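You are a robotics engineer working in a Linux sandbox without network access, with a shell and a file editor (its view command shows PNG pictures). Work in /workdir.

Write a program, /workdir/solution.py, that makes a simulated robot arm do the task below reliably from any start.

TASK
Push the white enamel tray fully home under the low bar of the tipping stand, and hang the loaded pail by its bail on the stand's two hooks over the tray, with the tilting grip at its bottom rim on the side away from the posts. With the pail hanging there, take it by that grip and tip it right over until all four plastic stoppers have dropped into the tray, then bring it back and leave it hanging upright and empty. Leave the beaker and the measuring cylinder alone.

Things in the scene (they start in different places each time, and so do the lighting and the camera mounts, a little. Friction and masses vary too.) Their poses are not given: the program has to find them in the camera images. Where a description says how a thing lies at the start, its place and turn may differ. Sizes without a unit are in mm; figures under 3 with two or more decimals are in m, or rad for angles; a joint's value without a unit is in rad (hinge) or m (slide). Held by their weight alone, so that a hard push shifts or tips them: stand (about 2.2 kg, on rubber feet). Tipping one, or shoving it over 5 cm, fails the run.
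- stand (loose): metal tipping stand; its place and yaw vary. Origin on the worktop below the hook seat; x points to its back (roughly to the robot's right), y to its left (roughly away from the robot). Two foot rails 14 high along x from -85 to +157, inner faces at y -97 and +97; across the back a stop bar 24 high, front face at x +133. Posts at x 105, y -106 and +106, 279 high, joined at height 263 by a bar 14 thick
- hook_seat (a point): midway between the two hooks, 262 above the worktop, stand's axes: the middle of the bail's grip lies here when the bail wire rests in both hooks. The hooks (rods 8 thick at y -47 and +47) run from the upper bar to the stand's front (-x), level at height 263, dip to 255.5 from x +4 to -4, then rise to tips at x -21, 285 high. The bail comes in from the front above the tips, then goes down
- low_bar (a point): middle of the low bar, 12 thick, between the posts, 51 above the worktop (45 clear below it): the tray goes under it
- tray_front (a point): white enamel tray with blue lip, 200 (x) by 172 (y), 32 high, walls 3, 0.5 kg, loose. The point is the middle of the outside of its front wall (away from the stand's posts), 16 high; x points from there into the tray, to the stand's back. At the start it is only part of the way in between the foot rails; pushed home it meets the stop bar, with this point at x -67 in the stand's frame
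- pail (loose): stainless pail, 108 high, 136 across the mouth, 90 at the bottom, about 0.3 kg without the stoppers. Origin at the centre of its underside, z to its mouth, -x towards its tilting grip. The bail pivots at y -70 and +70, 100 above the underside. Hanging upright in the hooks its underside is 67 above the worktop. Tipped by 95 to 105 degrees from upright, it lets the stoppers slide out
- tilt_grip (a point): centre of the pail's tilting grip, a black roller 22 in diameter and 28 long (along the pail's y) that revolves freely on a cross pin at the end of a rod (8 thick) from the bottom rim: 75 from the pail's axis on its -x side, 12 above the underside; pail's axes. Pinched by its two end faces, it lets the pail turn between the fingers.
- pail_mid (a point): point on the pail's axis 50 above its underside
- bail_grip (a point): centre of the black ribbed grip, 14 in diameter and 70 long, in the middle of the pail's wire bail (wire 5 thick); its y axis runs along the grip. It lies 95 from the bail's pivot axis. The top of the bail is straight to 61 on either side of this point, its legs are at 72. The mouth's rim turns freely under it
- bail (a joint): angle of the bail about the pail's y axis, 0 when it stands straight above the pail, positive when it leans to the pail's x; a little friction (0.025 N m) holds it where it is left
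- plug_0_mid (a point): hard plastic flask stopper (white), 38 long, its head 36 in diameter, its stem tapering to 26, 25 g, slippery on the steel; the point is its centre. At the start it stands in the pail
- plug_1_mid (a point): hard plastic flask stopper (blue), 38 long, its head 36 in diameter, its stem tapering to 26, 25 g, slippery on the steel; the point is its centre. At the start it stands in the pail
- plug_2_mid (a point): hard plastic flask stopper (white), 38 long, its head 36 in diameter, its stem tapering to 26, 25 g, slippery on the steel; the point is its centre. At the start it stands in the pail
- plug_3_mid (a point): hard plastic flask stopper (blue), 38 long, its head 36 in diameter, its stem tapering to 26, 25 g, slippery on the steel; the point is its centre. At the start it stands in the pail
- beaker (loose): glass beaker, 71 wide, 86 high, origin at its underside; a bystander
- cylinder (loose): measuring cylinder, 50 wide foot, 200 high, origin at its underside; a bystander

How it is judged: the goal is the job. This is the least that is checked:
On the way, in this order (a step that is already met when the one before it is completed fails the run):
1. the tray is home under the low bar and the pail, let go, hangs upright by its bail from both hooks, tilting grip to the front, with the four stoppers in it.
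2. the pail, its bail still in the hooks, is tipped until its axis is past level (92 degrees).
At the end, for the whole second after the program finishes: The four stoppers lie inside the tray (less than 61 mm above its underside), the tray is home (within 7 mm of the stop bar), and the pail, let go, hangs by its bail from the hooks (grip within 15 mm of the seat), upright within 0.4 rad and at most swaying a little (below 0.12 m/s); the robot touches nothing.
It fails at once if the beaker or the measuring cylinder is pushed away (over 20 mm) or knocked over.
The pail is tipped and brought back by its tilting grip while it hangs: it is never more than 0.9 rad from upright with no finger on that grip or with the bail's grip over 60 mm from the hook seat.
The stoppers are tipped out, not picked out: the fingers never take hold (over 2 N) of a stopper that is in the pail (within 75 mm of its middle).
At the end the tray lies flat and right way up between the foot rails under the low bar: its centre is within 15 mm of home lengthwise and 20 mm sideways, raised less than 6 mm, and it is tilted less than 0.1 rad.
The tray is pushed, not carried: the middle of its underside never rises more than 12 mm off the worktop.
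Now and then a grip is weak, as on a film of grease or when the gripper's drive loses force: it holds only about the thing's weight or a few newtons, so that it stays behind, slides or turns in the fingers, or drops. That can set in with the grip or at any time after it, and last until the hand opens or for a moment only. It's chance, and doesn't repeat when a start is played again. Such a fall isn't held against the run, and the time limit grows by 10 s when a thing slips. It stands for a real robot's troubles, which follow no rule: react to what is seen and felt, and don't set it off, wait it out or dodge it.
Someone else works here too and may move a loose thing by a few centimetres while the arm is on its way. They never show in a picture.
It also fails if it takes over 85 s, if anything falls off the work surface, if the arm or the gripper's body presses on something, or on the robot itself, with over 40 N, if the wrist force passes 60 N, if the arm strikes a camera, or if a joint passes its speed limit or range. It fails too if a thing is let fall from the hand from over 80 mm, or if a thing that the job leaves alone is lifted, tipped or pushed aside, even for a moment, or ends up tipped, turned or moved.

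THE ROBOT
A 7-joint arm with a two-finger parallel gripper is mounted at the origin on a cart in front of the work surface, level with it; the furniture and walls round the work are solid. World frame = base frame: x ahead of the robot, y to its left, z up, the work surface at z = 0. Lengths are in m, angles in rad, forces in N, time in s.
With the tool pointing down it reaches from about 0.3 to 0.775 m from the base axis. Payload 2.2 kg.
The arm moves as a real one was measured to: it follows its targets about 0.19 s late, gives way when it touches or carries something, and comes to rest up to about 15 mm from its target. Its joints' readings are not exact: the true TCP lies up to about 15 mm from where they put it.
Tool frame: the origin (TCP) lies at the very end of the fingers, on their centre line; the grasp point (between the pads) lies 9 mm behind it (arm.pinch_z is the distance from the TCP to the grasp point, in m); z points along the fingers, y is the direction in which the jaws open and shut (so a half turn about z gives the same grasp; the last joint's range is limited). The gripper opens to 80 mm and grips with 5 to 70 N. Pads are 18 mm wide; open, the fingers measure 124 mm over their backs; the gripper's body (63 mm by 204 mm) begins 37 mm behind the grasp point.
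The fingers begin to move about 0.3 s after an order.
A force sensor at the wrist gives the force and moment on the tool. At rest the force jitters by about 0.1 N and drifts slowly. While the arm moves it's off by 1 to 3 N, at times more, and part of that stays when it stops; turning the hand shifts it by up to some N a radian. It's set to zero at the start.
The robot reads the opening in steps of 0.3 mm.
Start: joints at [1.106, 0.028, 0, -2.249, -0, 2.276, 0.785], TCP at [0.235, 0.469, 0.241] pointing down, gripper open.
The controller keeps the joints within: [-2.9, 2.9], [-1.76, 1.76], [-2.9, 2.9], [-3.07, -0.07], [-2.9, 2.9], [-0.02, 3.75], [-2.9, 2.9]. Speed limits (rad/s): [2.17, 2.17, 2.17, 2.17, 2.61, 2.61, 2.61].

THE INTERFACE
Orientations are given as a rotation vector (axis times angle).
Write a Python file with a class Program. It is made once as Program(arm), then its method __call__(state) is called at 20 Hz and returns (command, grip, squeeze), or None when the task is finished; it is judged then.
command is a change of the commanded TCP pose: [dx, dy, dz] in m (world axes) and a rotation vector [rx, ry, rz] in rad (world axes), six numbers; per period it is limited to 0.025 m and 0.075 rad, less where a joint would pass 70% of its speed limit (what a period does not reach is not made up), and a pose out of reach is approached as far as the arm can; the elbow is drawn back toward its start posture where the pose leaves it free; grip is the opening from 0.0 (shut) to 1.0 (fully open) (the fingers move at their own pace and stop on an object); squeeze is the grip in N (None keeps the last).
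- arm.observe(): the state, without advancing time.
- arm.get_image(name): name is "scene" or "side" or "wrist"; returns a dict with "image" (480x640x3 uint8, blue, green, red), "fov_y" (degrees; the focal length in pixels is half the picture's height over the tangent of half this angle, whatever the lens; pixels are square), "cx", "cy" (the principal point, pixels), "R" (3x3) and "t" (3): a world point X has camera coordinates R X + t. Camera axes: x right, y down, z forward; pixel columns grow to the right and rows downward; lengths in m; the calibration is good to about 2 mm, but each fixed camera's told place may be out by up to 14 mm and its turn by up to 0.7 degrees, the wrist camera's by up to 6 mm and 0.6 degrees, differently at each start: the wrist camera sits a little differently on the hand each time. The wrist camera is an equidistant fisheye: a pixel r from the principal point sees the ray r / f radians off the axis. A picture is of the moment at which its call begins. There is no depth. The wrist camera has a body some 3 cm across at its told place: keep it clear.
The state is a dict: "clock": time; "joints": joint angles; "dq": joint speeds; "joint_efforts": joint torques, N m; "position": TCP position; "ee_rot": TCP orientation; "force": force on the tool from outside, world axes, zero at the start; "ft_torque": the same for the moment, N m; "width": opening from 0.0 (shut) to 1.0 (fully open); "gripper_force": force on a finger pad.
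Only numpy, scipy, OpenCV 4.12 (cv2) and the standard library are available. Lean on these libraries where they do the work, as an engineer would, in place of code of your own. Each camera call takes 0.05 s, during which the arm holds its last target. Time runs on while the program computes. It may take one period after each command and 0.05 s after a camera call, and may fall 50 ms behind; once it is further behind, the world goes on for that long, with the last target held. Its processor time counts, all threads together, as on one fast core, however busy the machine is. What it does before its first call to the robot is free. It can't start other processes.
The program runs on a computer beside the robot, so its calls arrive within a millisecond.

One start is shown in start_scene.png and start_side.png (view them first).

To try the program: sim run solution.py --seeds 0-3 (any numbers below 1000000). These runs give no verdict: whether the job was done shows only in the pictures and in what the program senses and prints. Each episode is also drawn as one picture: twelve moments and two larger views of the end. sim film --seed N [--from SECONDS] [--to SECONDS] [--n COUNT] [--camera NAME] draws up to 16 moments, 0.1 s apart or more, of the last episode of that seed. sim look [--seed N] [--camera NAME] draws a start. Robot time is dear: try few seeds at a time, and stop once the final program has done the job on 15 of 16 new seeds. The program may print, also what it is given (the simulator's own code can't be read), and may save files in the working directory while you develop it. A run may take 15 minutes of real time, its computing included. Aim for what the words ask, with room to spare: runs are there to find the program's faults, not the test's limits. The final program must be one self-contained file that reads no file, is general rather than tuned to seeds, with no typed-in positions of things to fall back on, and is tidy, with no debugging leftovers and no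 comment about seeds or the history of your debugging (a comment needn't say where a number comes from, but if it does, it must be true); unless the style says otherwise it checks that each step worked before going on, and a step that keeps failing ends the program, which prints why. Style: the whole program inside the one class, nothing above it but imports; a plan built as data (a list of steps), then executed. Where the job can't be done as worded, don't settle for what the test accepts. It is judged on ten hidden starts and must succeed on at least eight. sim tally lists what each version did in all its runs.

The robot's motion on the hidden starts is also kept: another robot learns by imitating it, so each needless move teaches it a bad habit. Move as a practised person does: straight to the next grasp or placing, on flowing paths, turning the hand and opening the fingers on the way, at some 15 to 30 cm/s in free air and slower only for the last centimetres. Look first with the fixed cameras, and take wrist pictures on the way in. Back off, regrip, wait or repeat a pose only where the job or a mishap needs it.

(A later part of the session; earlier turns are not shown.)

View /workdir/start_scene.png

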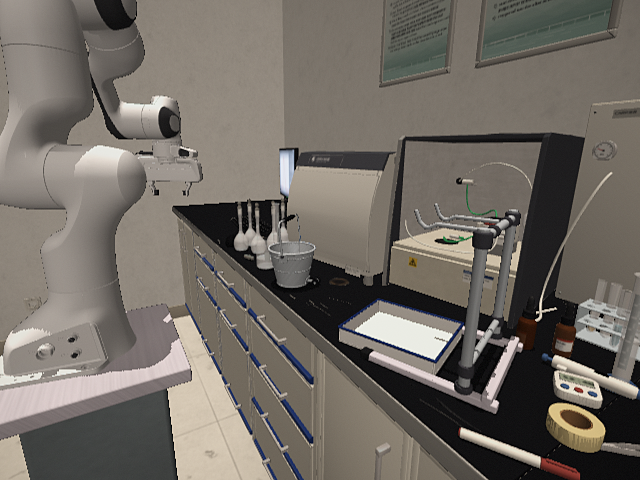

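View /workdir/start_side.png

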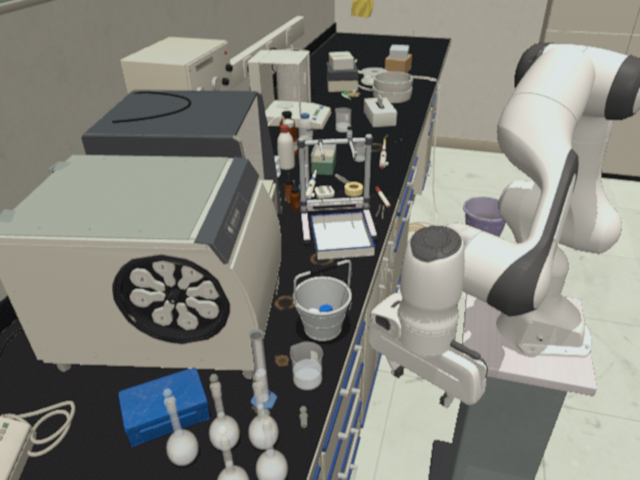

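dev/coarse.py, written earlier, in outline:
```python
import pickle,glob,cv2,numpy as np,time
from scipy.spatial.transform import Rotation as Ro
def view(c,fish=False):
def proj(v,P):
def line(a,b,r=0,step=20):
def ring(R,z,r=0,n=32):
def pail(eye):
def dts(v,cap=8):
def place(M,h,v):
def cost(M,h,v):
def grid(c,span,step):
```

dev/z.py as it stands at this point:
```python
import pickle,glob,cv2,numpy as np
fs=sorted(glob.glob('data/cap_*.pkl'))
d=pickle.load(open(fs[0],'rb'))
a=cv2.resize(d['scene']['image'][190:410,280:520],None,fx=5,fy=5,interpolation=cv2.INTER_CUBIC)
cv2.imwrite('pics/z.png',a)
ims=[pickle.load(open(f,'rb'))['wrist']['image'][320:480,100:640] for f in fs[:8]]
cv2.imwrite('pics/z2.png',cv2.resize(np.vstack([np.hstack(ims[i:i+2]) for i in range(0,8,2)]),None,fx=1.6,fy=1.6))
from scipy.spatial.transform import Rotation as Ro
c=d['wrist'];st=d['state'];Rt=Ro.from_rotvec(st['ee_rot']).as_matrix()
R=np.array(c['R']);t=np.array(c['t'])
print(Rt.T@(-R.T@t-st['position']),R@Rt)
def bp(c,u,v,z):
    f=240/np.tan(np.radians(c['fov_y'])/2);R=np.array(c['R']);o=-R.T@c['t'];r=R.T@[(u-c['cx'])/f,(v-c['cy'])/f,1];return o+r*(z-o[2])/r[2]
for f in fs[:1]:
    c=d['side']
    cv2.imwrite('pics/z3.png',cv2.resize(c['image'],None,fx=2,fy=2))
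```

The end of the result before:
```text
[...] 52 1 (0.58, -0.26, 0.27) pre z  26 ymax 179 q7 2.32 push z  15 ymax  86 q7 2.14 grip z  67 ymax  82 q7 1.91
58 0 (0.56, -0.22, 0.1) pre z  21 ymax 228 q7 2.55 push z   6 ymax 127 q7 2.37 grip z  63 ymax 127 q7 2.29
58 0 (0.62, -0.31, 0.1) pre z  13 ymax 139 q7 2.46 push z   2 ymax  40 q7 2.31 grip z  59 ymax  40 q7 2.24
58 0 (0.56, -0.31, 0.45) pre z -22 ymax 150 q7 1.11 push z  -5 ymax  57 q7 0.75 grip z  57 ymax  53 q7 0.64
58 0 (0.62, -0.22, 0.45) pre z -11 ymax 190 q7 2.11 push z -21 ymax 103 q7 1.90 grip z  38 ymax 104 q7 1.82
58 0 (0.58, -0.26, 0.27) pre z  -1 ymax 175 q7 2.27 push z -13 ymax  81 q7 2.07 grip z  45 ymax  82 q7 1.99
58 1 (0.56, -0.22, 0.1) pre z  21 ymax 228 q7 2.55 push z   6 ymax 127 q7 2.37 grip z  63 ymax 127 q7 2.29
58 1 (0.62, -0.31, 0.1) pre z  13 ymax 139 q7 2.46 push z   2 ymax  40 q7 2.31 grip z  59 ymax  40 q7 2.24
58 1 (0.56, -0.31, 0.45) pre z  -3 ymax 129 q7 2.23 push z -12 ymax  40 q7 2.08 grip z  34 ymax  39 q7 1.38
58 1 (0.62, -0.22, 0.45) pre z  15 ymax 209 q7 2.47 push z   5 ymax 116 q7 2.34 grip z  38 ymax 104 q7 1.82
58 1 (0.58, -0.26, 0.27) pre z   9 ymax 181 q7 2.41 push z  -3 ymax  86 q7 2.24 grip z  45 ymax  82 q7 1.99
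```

```bash
cd /workdir; cat > dev/z.py <<'E'
from coarse import *
fs=sorted(glob.glob('../data/cap_*.pkl'))
# register all starts on each pad, report mean shift and build a mean picture
ds=[pickle.load(open(f,'rb')) for f in fs]
G=[np.log(cv2.cvtColor(d['wrist']['image'],6).astype(np.float32)+10) for d in ds]
out=[]
for (x0,x1,y0,y1) in((170,248,350,450),(470,560,345,440)):
    T=G[2][y0:y1,x0:x1];sh=[]
    for g in G:
        r=cv2.matchTemplate(g[y0-25:y1+25,x0-25:x1+25],T,cv2.TM_CCOEFF_NORMED);sh.append(np.array(cv2.minMaxLoc(r)[3])-25)
    sh=np.array(sh,float);print(sh.T,sh.mean(0));sh-=sh.mean(0)
    m=np.mean([cv2.warpAffine(g,np.array([[1,0,-s[0]],[0,1,-s[1]]]),(640,480)) for g,s in zip(G,sh)],0)
    m=cv2.normalize(m[y0-10:y0+110,x0-10:x0+110],None,0,255,cv2.NORM_MINMAX).astype(np.uint8)
    im=cv2.cvtColor(cv2.resize(m,None,fx=8,fy=8,interpolation=cv2.INTER_CUBIC),8)
    d=ds[0];v=view(d['wrist'],True);st=d['state'];Rt=Ro.from_rotvec(st['ee_rot']).as_matrix()
    for s in(-1,1):
        C=np.array([[x,y*s,z] for x in(-9,9) for y in(40,48) for z in(0,-18)])/1e3
        u=((proj(v,C@Rt.T+st['position'])-[x0-10,y0-10]+.5)*8).astype(int)
        for i in range(8):
            for b in(1,2,4):
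                if not i&b: cv2.line(im,tuple(u[i]),tuple(u[i|b]),(0,0,255))
    for k in range(0,120,10):
        cv2.putText(im,str(x0-10+k),(k*8,12),0,.4,(0,255,0));cv2.putText(im,str(y0-10+k),(0,k*8+8),0,.4,(0,255,0))
    out.append(im)
cv2.imwrite('../pics/z.png',np.hstack(out))
E
cd dev; python3 z.py
```

View /workdir/pics/z.png

```text
[[-18.   3.   0.  -6.   0.  -1.  -2. -12. -13.   2. -13.   4. -10.   1.
  -25.   3.]
 [ -2.   3.   0.  -5. -25.   0. -21.  -7.  -6.  -5.  -4.  -2.  -8.   0.
   -6.  -3.]] [-5.4375 -5.6875]
[[ -8.   7.   0.   6.   5.  12.  -2.   0. -13.  10.  -3.   1.   7.   6.
   -6.  13.]
 [ -2.  -1.   0.  -7. -25.  -4. -22.  -8.  -7.  -7.  -2.  -2.  -9.  -2.
   -5.  -4.]] [ 2.1875 -6.6875]
```

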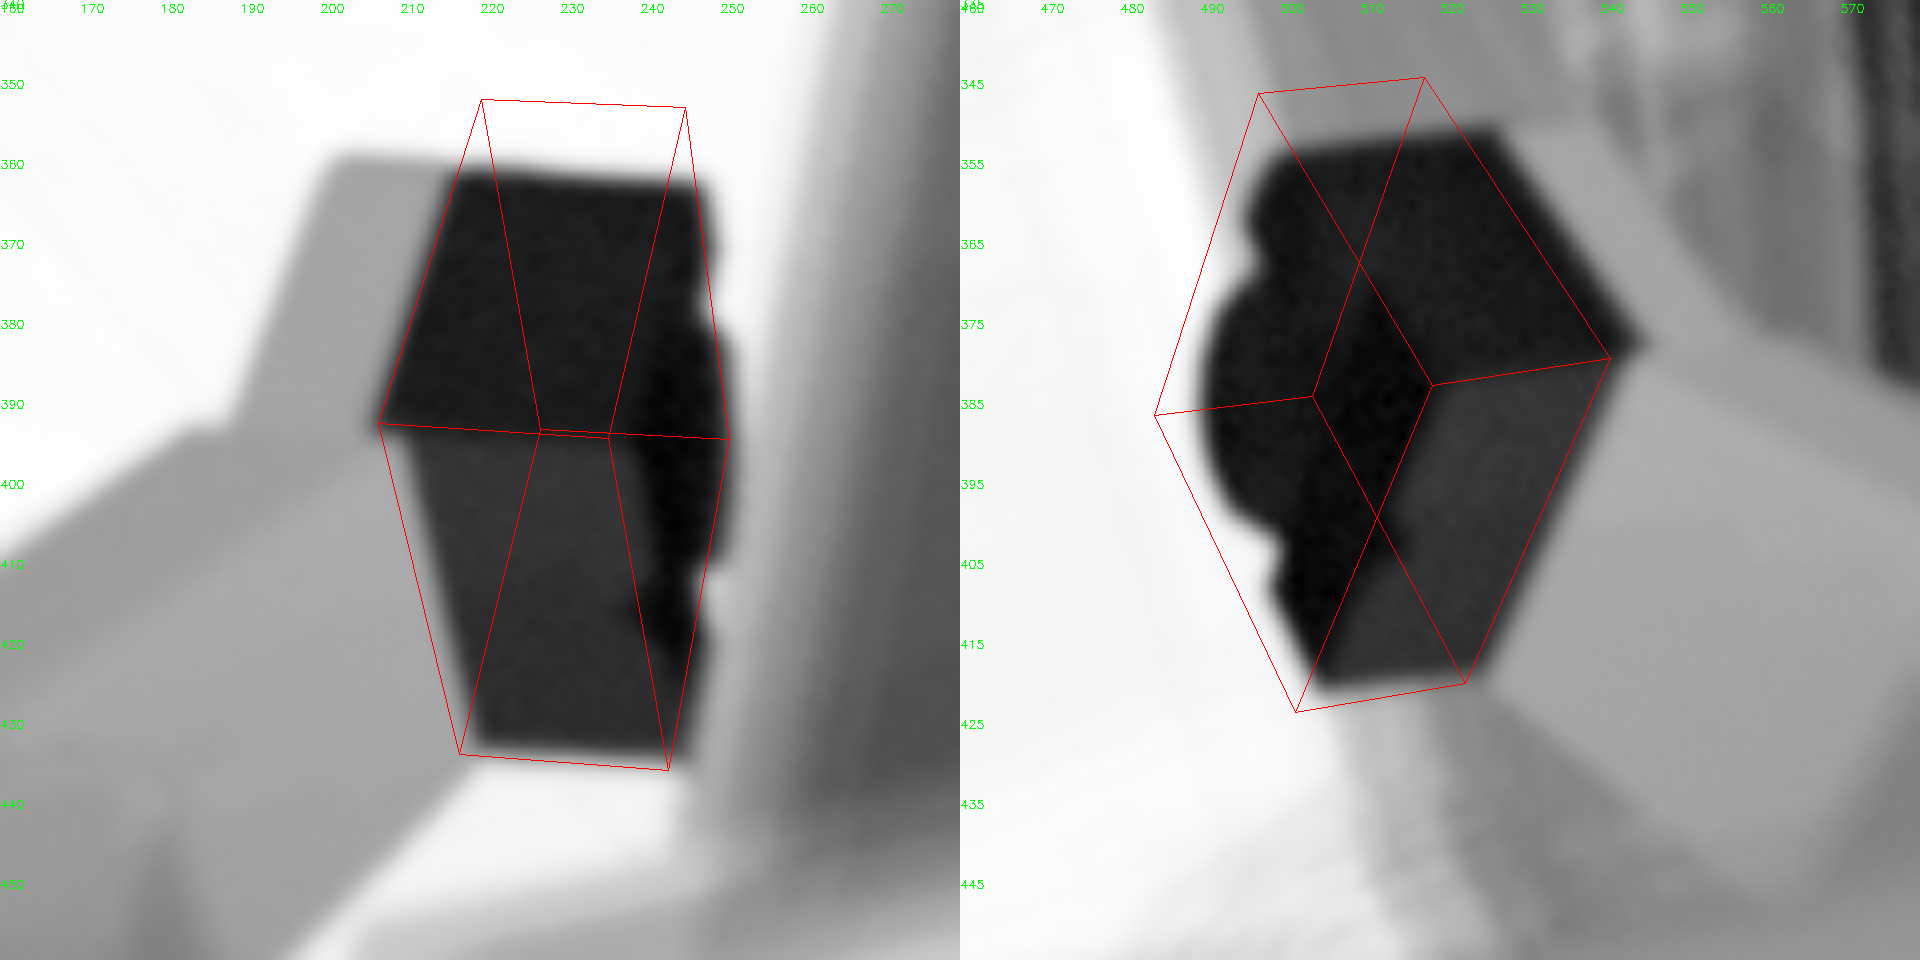

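```bash
cd /workdir; cat > dev/reh.py <<'E'
import sys;sys.path.insert(0,'/workdir/dev')
from coarse import *
import coarse
def rot(x): return Ro.from_euler('ZYX',[x[3],x[4],x[5]+np.pi])
class Program:
    def __init__(s,arm):
        s.arm=arm;s.g=s.run();s.log=[];s.pics=[];s.grip=1.
    def __call__(s,st):
        s.st=st
        try: next(s.g)
        except StopIteration:
            pickle.dump((s.log,s.pics),open('data/reh_%d.pkl'%time.time_ns(),'wb'));return None
        d=np.r_[s.ref[:3]-s.cp,(rot(s.ref)*s.cr.inv()).as_rotvec()]
        d*=min(1,.024/(np.linalg.norm(d[:3])+1e-9),.072/(np.linalg.norm(d[3:])+1e-9))
        s.cp=s.cp+d[:3];s.cr=Ro.from_rotvec(d[3:])*s.cr
        s.log.append(dict(st,cp=s.cp,cr=s.cr.as_rotvec()))
        return d,s.grip,20
    def snap(s):
        st=s.arm.observe();s.pics.append((st,s.arm.get_image('wrist')))
    def move(s,g,sp=.25,hold=0):
        a=s.ref.copy();g=np.array(g);T=1.5*max(np.linalg.norm((g-a)[:3])/sp,np.linalg.norm((g-a)[3:])/1.3);n=int(T/.05)+1
        for i in range(1,n+1):
            u=i/n;s.ref=a+(g-a)*u*u*(3-2*u)
            if i%12==0:s.snap()
            yield
        for i in range(hold): yield
        if hold: s.snap()
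    def run(s):
        s.snap()
        s.cp=np.array(s.st['position']);s.cr=Ro.from_rotvec(s.st['ee_rot']);s.ref=np.r_[s.cp,1.106,0,0]
        H=[];Q=[]
        for n in('side','scene'):
            v=view(s.arm.get_image(n));dts(v)
            H.append(search(stand,v,[.58,-.26,0,-1.3],[.06,.09,0,.3],[.015,.015,1,.1])[1])
            Q.append(search(pail(v['o']-[.45,.2,0]),v,[.48,.1,0,0],[.1,.2,0,0],[.01,.01,1,1])[1])
        h=np.mean(H,0);p=np.mean(Q,0);a=h[3];print(h,p);s.pics.append((h,p))
        P=lambda u,z:[h[0]+u*np.cos(a),h[1]+u*np.sin(a),z]
        yield from s.move([p[0],p[1],.3,a+1.57,0,0],hold=20)
        yield from s.move([p[0],p[1],.235,a+1.57,0,0],.1,hold=20)
        yield from s.move(P(-.13,.32)+[a+1.57,0,0],hold=15)
        yield from s.move(P(-.05,.32)+[a+1.57,0,0],.1,hold=15)
        yield from s.move(P(-.15,.28)+[a,-.6,0],hold=15)
        yield from s.move(P(-.14,.12)+[a,-.6,0],hold=15)
        yield from s.move(P(-.08,.085)+[a,-.82,0],.1,hold=20)
E
sim run dev/reh.py --seeds 1-2; ls pics data | grep -v cap_
```

```text
seed 1: ran (19.5 s, 0.3 s of it while the program computed)
  peaks (forces smoothed over 0.04 s; joint_speed as a share of its limit): {'wrist_N': 1.09, 'joint_speed': 0.7}
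  printed:
    [ 0.58       -0.295       0.         -1.16666667] [ 0.51833333 -0.04666667  0.          0.        ]
seed 2: ran (19.37 s, 0.22 s of it while the program computed)
  peaks (forces smoothed over 0.04 s; joint_speed as a share of its limit): {'wrist_N': 1.14, 'joint_speed': 0.7}
  printed:
    [ 0.5775     -0.27        0.         -1.43333333] [0.475 0.13  0.    0.   ]
seed 1 drawn, picture: /workdir/pics/film_18_1.png
seed 2 drawn, picture: /workdir/pics/film_18_2.png
2 run
data:
reh_1799219289895205700.pkl
reh_1799219314251010017.pkl

pics:
film_18_1.png
film_18_2.png
look_1.png
look_2.png
look_3.png
m_scene.png
m_side.png
z.png
z2.png
z3.png
```

```bash
cd /workdir; cat > dev/z.py <<'E'
from coarse import *
np.set_printoptions(precision=1,suppress=True,linewidth=170)
fs=sorted(glob.glob('../data/reh_*.pkl'))
log,pics=pickle.load(open(fs[1],'rb'))
ims=[cv2.resize(p[1]['image'],None,fx=.62,fy=.62) for p in pics if isinstance(p[0],dict)]
while len(ims)%5: ims.append(ims[0]*0)
cv2.imwrite('../pics/z.png',np.vstack([np.hstack(ims[i:i+5]) for i in range(0,len(ims),5)]))
t=np.array([l['clock'] for l in log]);cp=np.array([l['cp'] for l in log])
for l in log[::4]:
    d=np.array([np.interp(l['clock']-.19,t,cp[:,i]) for i in range(3)])
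    print('%.2f'%l['clock'],l['cp']*1e3,(l['position']-d)*1e3,np.degrees((Ro.from_rotvec(l['ee_rot'])*Ro.from_rotvec(l['cr']).inv()).as_rotvec()),l['force'],np.array2string(l['joints'],precision=2))
E
cd dev; python3 z.py
```

View /workdir/pics/z.png

View /workdir/pics/film_18_2.png

```text
0.00 [236.3 469.  242. ] [-0.3  0.4 -0.1] [ 0.1 -0.  -0. ] [0. 0. 0.] [ 1.11  0.03 -0.   -2.25 -0.    2.28  0.79]
0.57 [242.5 460.2 243.5] [-0.7  1.3 -0.2] [ 0.1 -0.   1.4] [-0.2  0.   0. ] [ 1.11  0.03 -0.   -2.25 -0.    2.28  0.79]
0.77 [255.7 441.4 246.8] [-0.4  6.5 -1.8] [ 0.1 -0.1  3.7] [-0.4 -0.1 -0.2] [ 1.1   0.03 -0.01 -2.25  0.    2.28  0.79]
1.02 [274.7 414.5 251.4] [ 2.2 12.9 -5.4] [-0.   0.   4.9] [ 0.6 -0.3  0.4] [ 1.07  0.01 -0.04 -2.27  0.    2.28  0.79]
1.22 [298.  381.4 257. ] [ 3.9 13.2 -5.3] [ 0.1 -0.   6.9] [-0.9 -0.   0. ] [ 1.05 -0.02 -0.06 -2.3   0.    2.28  0.8 ]
1.42 [324.2 344.1 263.4] [ 2.9 16.6 -5.9] [0.5 0.  7.9] [ 0.5 -0.5 -1.7] [ 1.01 -0.07 -0.09 -2.33 -0.    2.27  0.82]
1.67 [352.  304.7 270.1] [ 3.8 15.6 -5.5] [0.6 0.1 6.7] [-0.1 -0.7 -0.4] [ 0.94 -0.12 -0.14 -2.37 -0.01  2.26  0.84]
1.87 [380.  265.  276.9] [ 4.  12.8 -4.4] [0.7 0.1 8.1] [-0.2 -0.2 -0.1] [ 0.89 -0.15 -0.16 -2.39 -0.02  2.25  0.86]
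2.07 [406.7 227.  283.4] [ 2.2 14.1 -4.9] [ 0.7 -0.1  8.2] [ 0.5 -0.5 -0.5] [ 0.82 -0.17 -0.2  -2.39 -0.03  2.23  0.88]
2.32 [430.9 192.7 289.3] [ 0.1  9.3 -6.7] [ 0.9 -0.2  6.1] [ 0.6 -1.2 -0.1] [ 0.74 -0.19 -0.24 -2.39 -0.04  2.22  0.89]
2.52 [451.  164.  294.2] [-1.2  6.6 -6.2] [ 1.  -0.3  6.3] [-0.4 -0.2 -0. ] [ 0.69 -0.19 -0.25 -2.38 -0.04  2.21  0.9 ]
2.72 [465.9 143.  297.8] [-4.5  6.9 -3.3] [ 1.2 -0.6  5.2] [-0.3 -0.1 -0.4] [ 0.63 -0.19 -0.27 -2.36 -0.04  2.19  0.91]
2.97 [473.9 131.5 299.7] [-4.1  2.6 -0.7] [ 1.1 -0.9  2.8] [ 0.  -1.2  0.5] [ 0.58 -0.18 -0.28 -2.33 -0.04  2.18  0.92]
3.17 [475. 130. 300.] [-2.1  0.4 -1.2] [ 0.9 -1.   1.5] [ 0.2 -0.3  0.1] [ 0.55 -0.17 -0.28 -2.31 -0.04  2.17  0.93]
3.37 [475. 130. 300.] [-0.2 -1.4 -1.7] [ 0.7 -0.9  1. ] [ 0.1 -0.4  0.1] [ 0.54 -0.16 -0.27 -2.3  -0.04  2.17  0.93]
3.57 [475. 130. 300.] [-0.1 -0.9 -1.8] [ 0.5 -1.   1. ] [-0.2 -0.3  0.1] [ 0.52 -0.16 -0.25 -2.3  -0.04  2.17  0.93]
3.77 [475. 130. 300.] [-0.1 -1.  -1.6] [ 0.4 -1.   1. ] [-0.3 -0.3  0.2] [ 0.5  -0.16 -0.23 -2.3  -0.04  2.17  0.93]
3.97 [475. 130. 300.] [ 0.  -1.5 -1.5] [ 0.3 -1.1  0.9] [-0.3 -0.5  0.3] [ 0.49 -0.16 -0.22 -2.3  -0.04  2.17  0.93]
4.22 [475.  130.  298.2] [ 0.1 -1.8 -1.5] [ 0.1 -1.1  0.9] [ 0.  -0.2  0.2] [ 0.47 -0.16 -0.2  -2.3  -0.04  2.17  0.93]
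4.42 [475. 130. 286.] [ 0.2 -2.1  0.1] [-0.  -1.1  0.9] [ 0.  -0.4  0.8] [ 0.46 -0.15 -0.19 -2.3  -0.04  2.17  0.93]
4.62 [475.  130.  267.5] [-0.2 -2.8  6.2] [-0.5 -0.4  0.8] [ 0.1 -0.6  0.9] [ 0.45 -0.14 -0.18 -2.3  -0.04  2.17  0.93]
4.87 [475. 130. 249.] [-0.  -3.1  9.4] [-0.9  0.3  0.7] [-0.1 -0.3 -0.2] [ 0.43 -0.11 -0.17 -2.32 -0.04  2.21  0.93]
5.07 [475.  130.  236.8] [ 0.3 -2.9  6.7] [-1.   0.4  0.6] [-0.4 -0.4 -0.3] [ 0.42 -0.08 -0.16 -2.34 -0.04  2.25  0.93]
5.27 [475. 130. 235.] [ 0.1 -2.9  4.7] [-1.1  0.5  0.5] [-0.1 -0.4 -0.3] [ 0.42 -0.06 -0.15 -2.35 -0.03  2.28  0.93]
5.47 [475. 130. 235.] [ 0.2 -2.9  1.7] [-1.1  0.6  0.4] [-0.3 -0.1  0.1] [ 0.41 -0.05 -0.14 -2.35 -0.03  2.29  0.93]
5.67 [475. 130. 235.] [ 0.3 -2.9  1.7] [-1.1  0.6  0.4] [-0.4 -0.4  0.1] [ 0.4  -0.05 -0.13 -2.35 -0.03  2.29  0.93]
5.87 [475. 130. 235.] [ 0.3 -2.9  1.8] [-1.1  0.6  0.4] [-0.5 -0.2  0.3] [ 0.39 -0.05 -0.12 -2.35 -0.03  2.29  0.93]
6.07 [475. 130. 235.] [ 0.3 -2.9  1.8] [-1.1  0.6  0.4] [-0.4 -0.2  0.3] [ 0.38 -0.05 -0.11 -2.35 -0.03  2.29  0.93]
6.32 [475.8 127.6 235.8] [ 0.3 -2.9  1.8] [-1.1  0.6  0.3] [-0.5 -0.3  0.2] [ 0.37 -0.05 -0.11 -2.35 -0.03  2.29  0.93]
6.52 [481.3 109.9 241.3] [-0.2 -1.4  0.9] [-1.1  0.6  0.2] [-0.7 -0.1  0.1] [ 0.37 -0.05 -0.1  -2.35 -0.03  2.29  0.93]
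6.72 [491.   78.8 251. ] [-2.4  4.6 -4.4] [-1.1  0.5 -0.1] [ 0.2  0.8 -1. ] [ 0.34 -0.05 -0.1  -2.35 -0.03  2.29  0.91]
6.97 [503.5  38.8 263.6] [-0.3  9.2 -9. ] [-0.8 -0.4 -0.4] [ 0.1 -0.8  0.1] [ 0.29 -0.05 -0.13 -2.33 -0.03  2.29  0.83]
7.17 [517.3  -5.6 277.5] [ 0.3  7.5 -8.7] [-0.7 -0.7 -0.4] [ 0.1  0.4 -0.2] [ 0.25 -0.05 -0.16 -2.31 -0.03  2.27  0.77]
7.37 [531.2 -50.1 291.4] [-2.7  8.3 -6. ] [-0.7 -0.9 -0.5] [-0.6  0.1  0.1] [ 0.2  -0.05 -0.19 -2.26 -0.03  2.23  0.68]
7.62 [543.7 -90.1 304. ] [-7.3  7.4 -1.7] [-0.9 -1.2 -0.5] [ 0.1 -1.8  1. ] [ 0.13 -0.04 -0.23 -2.19 -0.03  2.17  0.57]
7.82 [ 553.4 -121.1  313.7] [-7.1  5.8 -1.1] [-1.1 -1.2 -0.4] [-0.8 -0.2  0.4] [ 0.09 -0.01 -0.24 -2.13 -0.02  2.14  0.51]
8.02 [ 558.9 -138.8  319.2] [-6.8  5.  -1.1] [-1.2 -1.1 -0.4] [-0.2 -0.8  0.6] [ 0.04  0.03 -0.25 -2.06 -0.01  2.11  0.45]
8.27 [ 559.7 -141.2  320. ] [-4.1 -0.7 -0.5] [-1.3 -1.  -0.4] [-0.4 -0.7  0. ] [ 0.    0.07 -0.25 -1.99 -0.    2.08  0.41]
8.47 [ 559.7 -141.2  320. ] [-1.6 -2.7 -0.9] [-1.3 -0.9 -0.4] [ 0.3 -0.5 -0. ] [-0.01  0.08 -0.25 -1.98 -0.    2.07  0.4 ]
8.67 [ 559.7 -141.2  320. ] [-0.8 -1.  -1.3] [-1.3 -0.8 -0.2] [-0.2 -0.4  0. ] [-0.02  0.08 -0.23 -1.98 -0.    2.07  0.4 ]
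8.87 [ 559.7 -141.2  320. ] [-0.7 -1.  -1.2] [-1.2 -0.8 -0.2] [-0.1 -0.4  0.2] [-0.03  0.08 -0.21 -1.98 -0.    2.07  0.4 ]
9.12 [ 560.1 -144.4  320. ] [-0.7 -1.  -1.3] [-1.1 -0.9 -0.2] [-0.1 -0.3  0.2] [-0.05  0.08 -0.2  -1.98 -0.    2.07  0.4 ]
9.32 [ 561.8 -156.4  320. ] [-1.1  0.7 -1. ] [-1.1 -0.9 -0.3] [-0.4 -0.1 -0.1] [-0.06  0.08 -0.19 -1.98 -0.    2.07  0.4 ]
9.52 [ 564.2 -173.8  320. ] [-2.4  2.7 -0.3] [-1.2 -0.9 -0.3] [-0.5 -0.4 -0.1] [-0.08  0.09 -0.18 -1.96 -0.    2.07  0.39]
9.77 [ 566.8 -192.6  320. ] [-4.   3.7 -0.2] [-1.4 -0.8 -0.4] [-0.2 -0.4 -0.3] [-0.12  0.11 -0.18 -1.94  0.    2.06  0.35]
9.97 [ 569.1 -209.   320. ] [-4.   2.5 -0.2] [-1.5 -0.8 -0.4] [-0.3 -0.6  0.5] [-0.14  0.13 -0.18 -1.91  0.    2.06  0.33]
10.17 [ 570.4 -219.   320. ] [-4.2  1.5 -0.1] [-1.5 -0.7 -0.4] [-0.1 -0.6  0.2] [-0.17  0.15 -0.18 -1.88  0.01  2.05  0.3 ]
10.42 [ 570.6 -220.5  320. ] [-3.2 -0.9 -0.7] [-1.6 -0.6 -0.4] [-0.5 -0.6  0.2] [-0.2   0.17 -0.18 -1.85  0.01  2.04  0.28]
10.62 [ 570.6 -220.5  320. ] [-1.7 -1.5 -1. ] [-1.5 -0.6 -0.3] [-0.2 -0.4 -0.1] [-0.21  0.18 -0.17 -1.84  0.01  2.04  0.28]
10.82 [ 570.6 -220.5  320. ] [-1.1 -0.7 -0.9] [-1.4 -0.7 -0.3] [ 0.  -0.4 -0. ] [-0.22  0.18 -0.15 -1.84  0.01  2.04  0.28]
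11.02 [ 570.6 -220.5  320. ] [-1.  -0.6 -0.9] [-1.3 -0.7 -0.2] [-0.3 -0.5  0. ] [-0.23  0.18 -0.14 -1.84  0.01  2.04  0.28]
11.27 [ 570.4 -218.8  319.3] [-0.9 -0.5 -1. ] [-1.3 -0.1  1.3] [-0.  -0.6  0. ] [-0.24  0.18 -0.13 -1.84  0.01  2.04  0.28]
11.47 [ 569.5 -212.   316.6] [-0.6 -2.3 -0.3] [-1.3  2.2  6.9] [-0.2 -0.6 -0.1] [-0.25  0.18 -0.13 -1.84  0.01  2.04  0.28]
11.67 [ 568.  -201.3  312.2] [ 3.9 -6.4  0.9] [-0.6  5.  11.8] [ 0.  -0.5 -0. ] [-0.25  0.18 -0.12 -1.85  0.02  2.06  0.37]
11.92 [ 566.1 -187.8  306.8] [  9.4 -11.3  -1.6] [ 0.5  5.9 14.1] [-0.3 -0.3  0.3] [-0.25  0.15 -0.1  -1.93  0.02  2.18  0.55]
12.12 [ 564.1 -172.8  300.8] [ 11.9 -11.1  -1.6] [ 2.7  6.  16.6] [-0.1 -0.7 -0.6] [-0.24  0.11 -0.09 -2.02  0.01  2.3   0.78]
12.32 [ 562.  -157.8  294.7] [ 11.  -10.5  -1.6] [ 4.2  6.  17.7] [-0.4 -0.4  0.2] [-0.21  0.07 -0.08 -2.11 -0.11  2.42  1.11]
12.57 [ 560.  -143.8  289. ] [ 7.4 -9.9 -0.6] [ 5.3  5.6 17.5] [-0.3 -0.  -0.5] [-0.18  0.03 -0.07 -2.19 -0.3   2.48  1.52]
12.77 [ 558.4 -132.2  284.4] [  7.  -11.2   0.6] [ 6.1  4.4 18.1] [ 0.1 -0.3  0.4] [-0.17  0.03 -0.05 -2.21 -0.46  2.48  1.84]
12.97 [ 557.3 -124.3  281.2] [ 3.  -7.8  0.1] [ 5.8  3.2 15.2] [-0.3 -0.1  0. ] [-0.14  0.03 -0.02 -2.21 -0.61  2.41  2.16]
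13.22 [ 556.9 -121.4  280. ] [-3.  -3.9  0.6] [4.1 2.1 9.4] [-0.7  0.3 -0.3] [-0.11  0.03 -0.   -2.21 -0.68  2.32  2.39]
13.42 [ 556.9 -121.4  280. ] [-3.  -4.7  0.9] [3.1 1.7 6.5] [-0.7 -0.2 -0. ] [-0.1   0.04 -0.   -2.19 -0.7   2.28  2.46]
13.62 [ 556.9 -121.4  280. ] [-2.1 -5.2  0.4] [3.  1.5 5.9] [-0.6 -0.1  0.2] [-0.1   0.04 -0.   -2.19 -0.71  2.28  2.47]
13.82 [ 556.9 -121.4  280. ] [-1.9 -5.3  0.4] [3.  1.4 5.8] [-0.4 -0.1  0.1] [-0.1   0.04 -0.   -2.19 -0.71  2.28  2.47]
14.02 [ 557.  -121.5  278.8] [-1.9 -5.2  0.5] [3.  1.4 5.8] [-0.6 -0.2 -0. ] [-0.1   0.04 -0.   -2.19 -0.71  2.28  2.47]
14.27 [ 557.2 -123.   255. ] [-1.8 -4.8  3. ] [3.  1.5 5.7] [-0.7  0.3  0.4] [-0.1   0.05 -0.   -2.19 -0.71  2.28  2.47]
14.47 [ 557.5 -125.6  212. ] [-2.7 -5.7 14.1] [2.3 2.1 5.1] [-1.  -0.   1.1] [-0.1   0.07 -0.   -2.19 -0.73  2.28  2.5 ]
14.72 [ 557.9 -128.5  165.1] [-2.5 -5.9 19.4] [2.  2.3 4.9] [-0.1  0.4 -0.4] [-0.09  0.16 -0.03 -2.21 -0.8   2.36  2.59]
14.92 [ 558.2 -130.7  129.7] [-3.  -6.8 13.4] [2.1 2.6 4.8] [-1.4  0.   0.1] [-0.09  0.24 -0.05 -2.21 -0.86  2.42  2.66]
15.12 [ 558.3 -131.3  120. ] [-5.5 -6.3 11.3] [2.2 2.7 4.7] [-1.2  0.1 -0.2] [-0.08  0.31 -0.07 -2.21 -0.91  2.48  2.73]
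15.32 [ 558.3 -131.3  120. ] [-7.4 -6.4  1.2] [2.2 3.1 4.6] [-0.9  0.2 -0.4] [-0.06  0.35 -0.09 -2.2  -0.93  2.5   2.75]
15.52 [ 558.3 -131.3  120. ] [-4.9 -6.6  2.1] [2.  2.9 4.7] [-0.6  0.   0.5] [-0.05  0.35 -0.11 -2.2  -0.93  2.51  2.76]
15.72 [ 558.3 -131.3  120. ] [-3.9 -6.8  3.1] [1.8 2.8 4.7] [-0.6 -0.   0.2] [-0.04  0.35 -0.12 -2.2  -0.93  2.51  2.76]
15.97 [ 558.5 -132.8  119.1] [-3.4 -7.3  3.7] [1.9 2.8 4.8] [-0.5  0.   0. ] [-0.02  0.35 -0.13 -2.2  -0.93  2.51  2.76]
16.17 [ 559.9 -143.1  113.1] [-3.8 -6.6  5.1] [3.9 3.1 4.7] [-0.7  0.3  0.3] [-0.01  0.35 -0.14 -2.2  -0.93  2.51  2.76]
16.37 [ 562.1 -158.9  103.7] [-6.2 -4.2  8.4] [5.6 3.6 4.5] [-0.5  0.1  0.7] [ 0.01  0.36 -0.17 -2.19 -0.96  2.51  2.79]
16.62 [ 564.4 -175.3   94.1] [-9.  -3.3  8.6] [5.9 3.8 4.1] [-1.1  0.2 -0.5] [ 0.1   0.41 -0.3  -2.18 -1.02  2.54  2.84]
16.82 [ 566.1 -187.5   86.9] [-9.6 -5.6  6.1] [5.7 4.  4.4] [-1.2 -0.5  0.3] [ 0.25  0.48 -0.48 -2.17 -1.02  2.61  2.86]
17.02 [ 566.5 -190.8   85. ] [-9.7 -4.5  4.9] [3.5 4.  4.6] [-0.2 -0.  -0.3] [ 0.4   0.56 -0.64 -2.16 -0.99  2.67  2.87]
17.22 [ 566.5 -190.8   85. ] [-5.9 -4.9  3.4] [1.7 3.9 4.8] [-0.7  0.3 -0.3] [ 0.46  0.61 -0.7  -2.15 -0.97  2.68  2.88]
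17.42 [ 566.5 -190.8   85. ] [-3.7 -6.1  3.9] [1.3 3.8 4.8] [-0.6  0.3 -0.1] [ 0.46  0.62 -0.7  -2.14 -0.96  2.68  2.88]
17.62 [ 566.5 -190.8   85. ] [-3.5 -7.2  4.7] [1.2 3.7 4.7] [-0.7 -0.  -0. ] [ 0.46  0.62 -0.71 -2.14 -0.96  2.68  2.88]
17.82 [ 566.5 -190.8   85. ] [-3.5 -7.2  4.7] [1.2 3.7 4.7] [-0.3 -0.1 -0.3] [ 0.46  0.62 -0.71 -2.14 -0.96  2.68  2.88]
```

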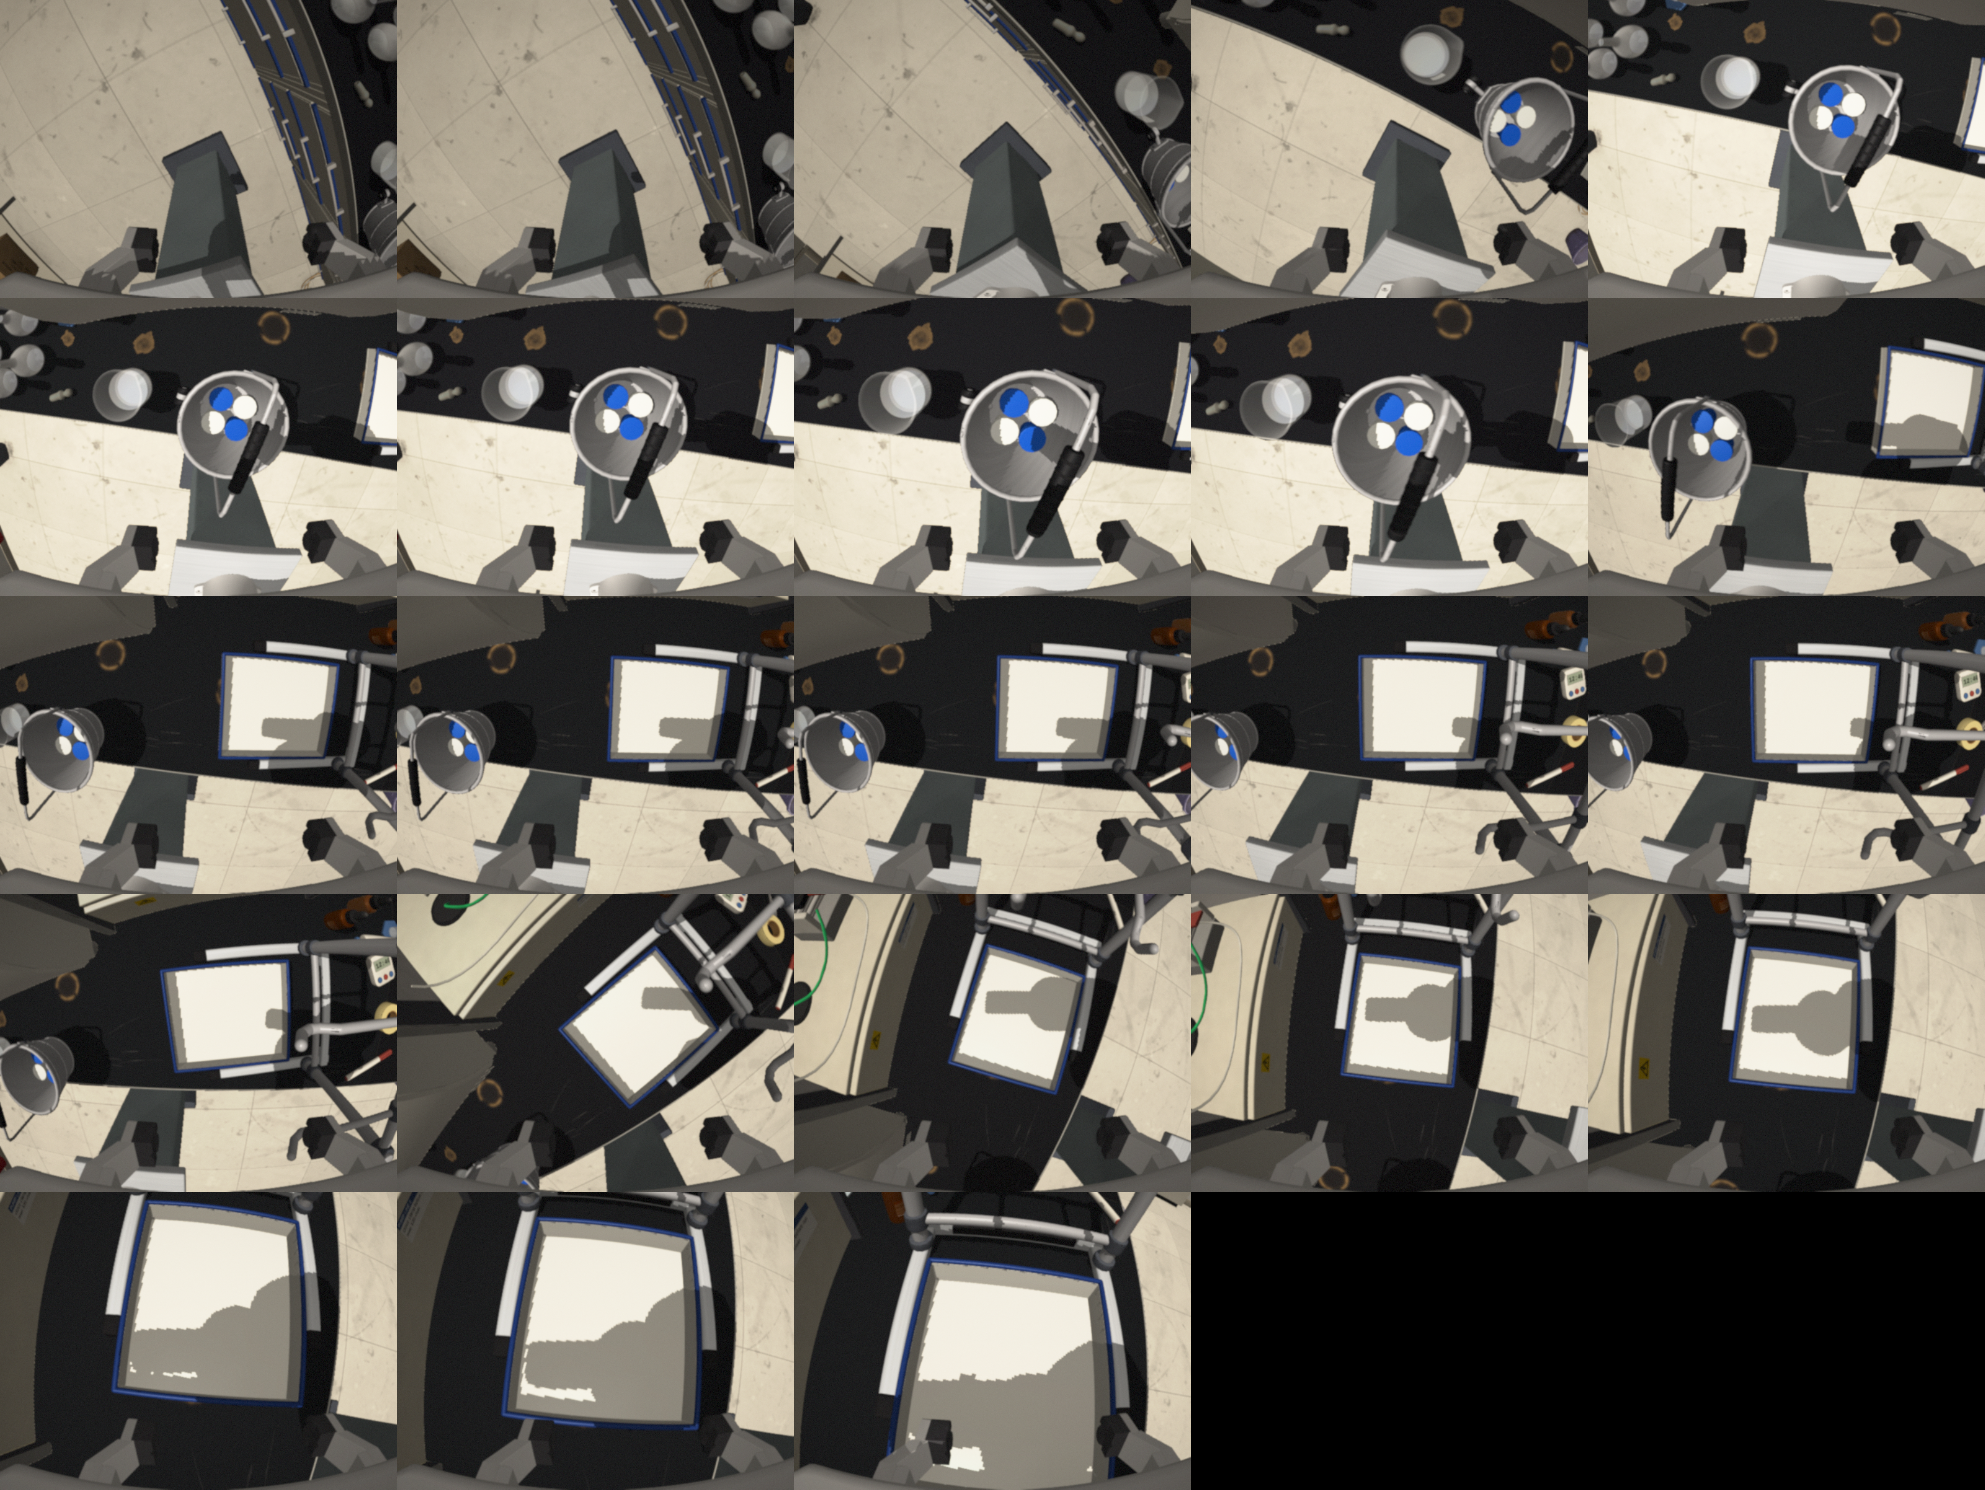

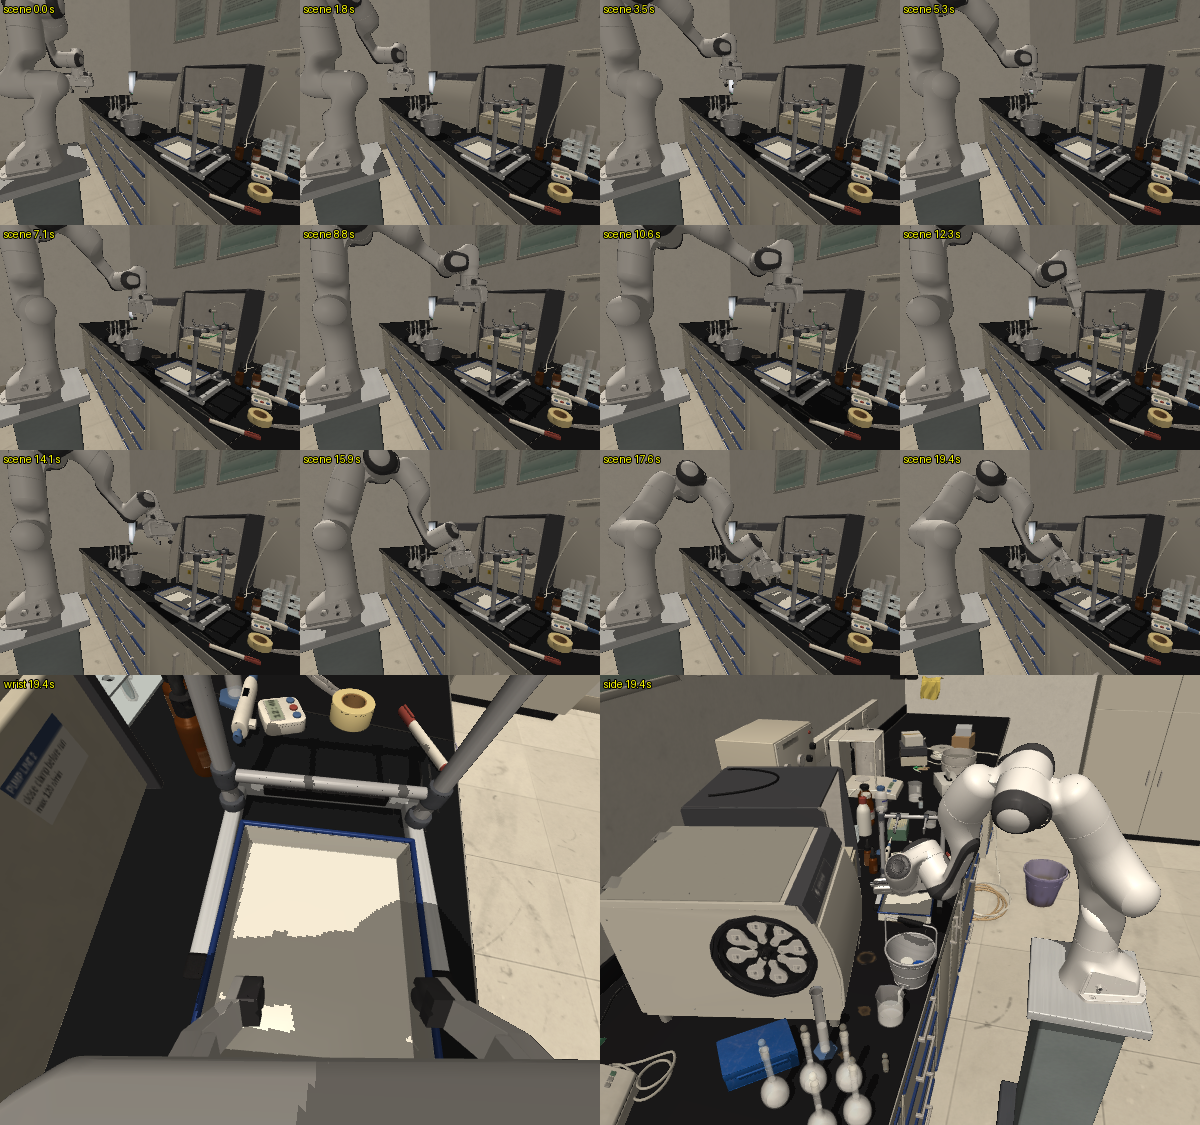

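```bash
cd /workdir; cat > dev/z.py <<'E'
from coarse import *
from scipy.optimize import least_squares
fs=sorted(glob.glob('../data/reh_*.pkl'))
log,pics=pickle.load(open(fs[1],'rb'))
P=[p[1]['image'] for p in pics if isinstance(p[0],dict)]
l0,pics0=pickle.load(open(fs[0],'rb'))
Q=[p[1]['image'] for p in pics0 if isinstance(p[0],dict)]
g=lambda im:(255*(im/255.)**.7).astype(np.uint8)
r=lambda im,x,y:cv2.resize(g(im)[y:y+360,x:x+480],None,fx=2,fy=2,interpolation=cv2.INTER_CUBIC)
cv2.imwrite('../pics/z.png',np.vstack([np.hstack([r(P[8],120,90),r(P[14],160,60)]),np.hstack([r(P[22],100,0),r(Q[5],120,60)])]))
t=np.array([l['clock'] for l in log]);cp=np.array([l['cp'] for l in log]);p=np.array([l['position'] for l in log]);m=t<11
def sim(x):
    T=np.arange(0,12,.005);c=cp[np.clip(np.searchsorted(t,T-0,side='right')-1,0,None)];y=c[0].copy();o=[]
    for u in c: y=y+(u-y)*.005/x[1];o.append(y)
    o=np.array(o);return (np.array([np.interp(t[m]-x[0],T,o[:,i]) for i in range(3)]).T-p[m]).ravel()
s=least_squares(sim,[.1,.1]);print(s.x,s.fun.std(),abs(s.fun).max())
E
cd dev; python3 z.py
```

View /workdir/pics/z.png

```text
[0.17319777 0.04719974] 0.0030834837822200636 0.010492458746846178
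```

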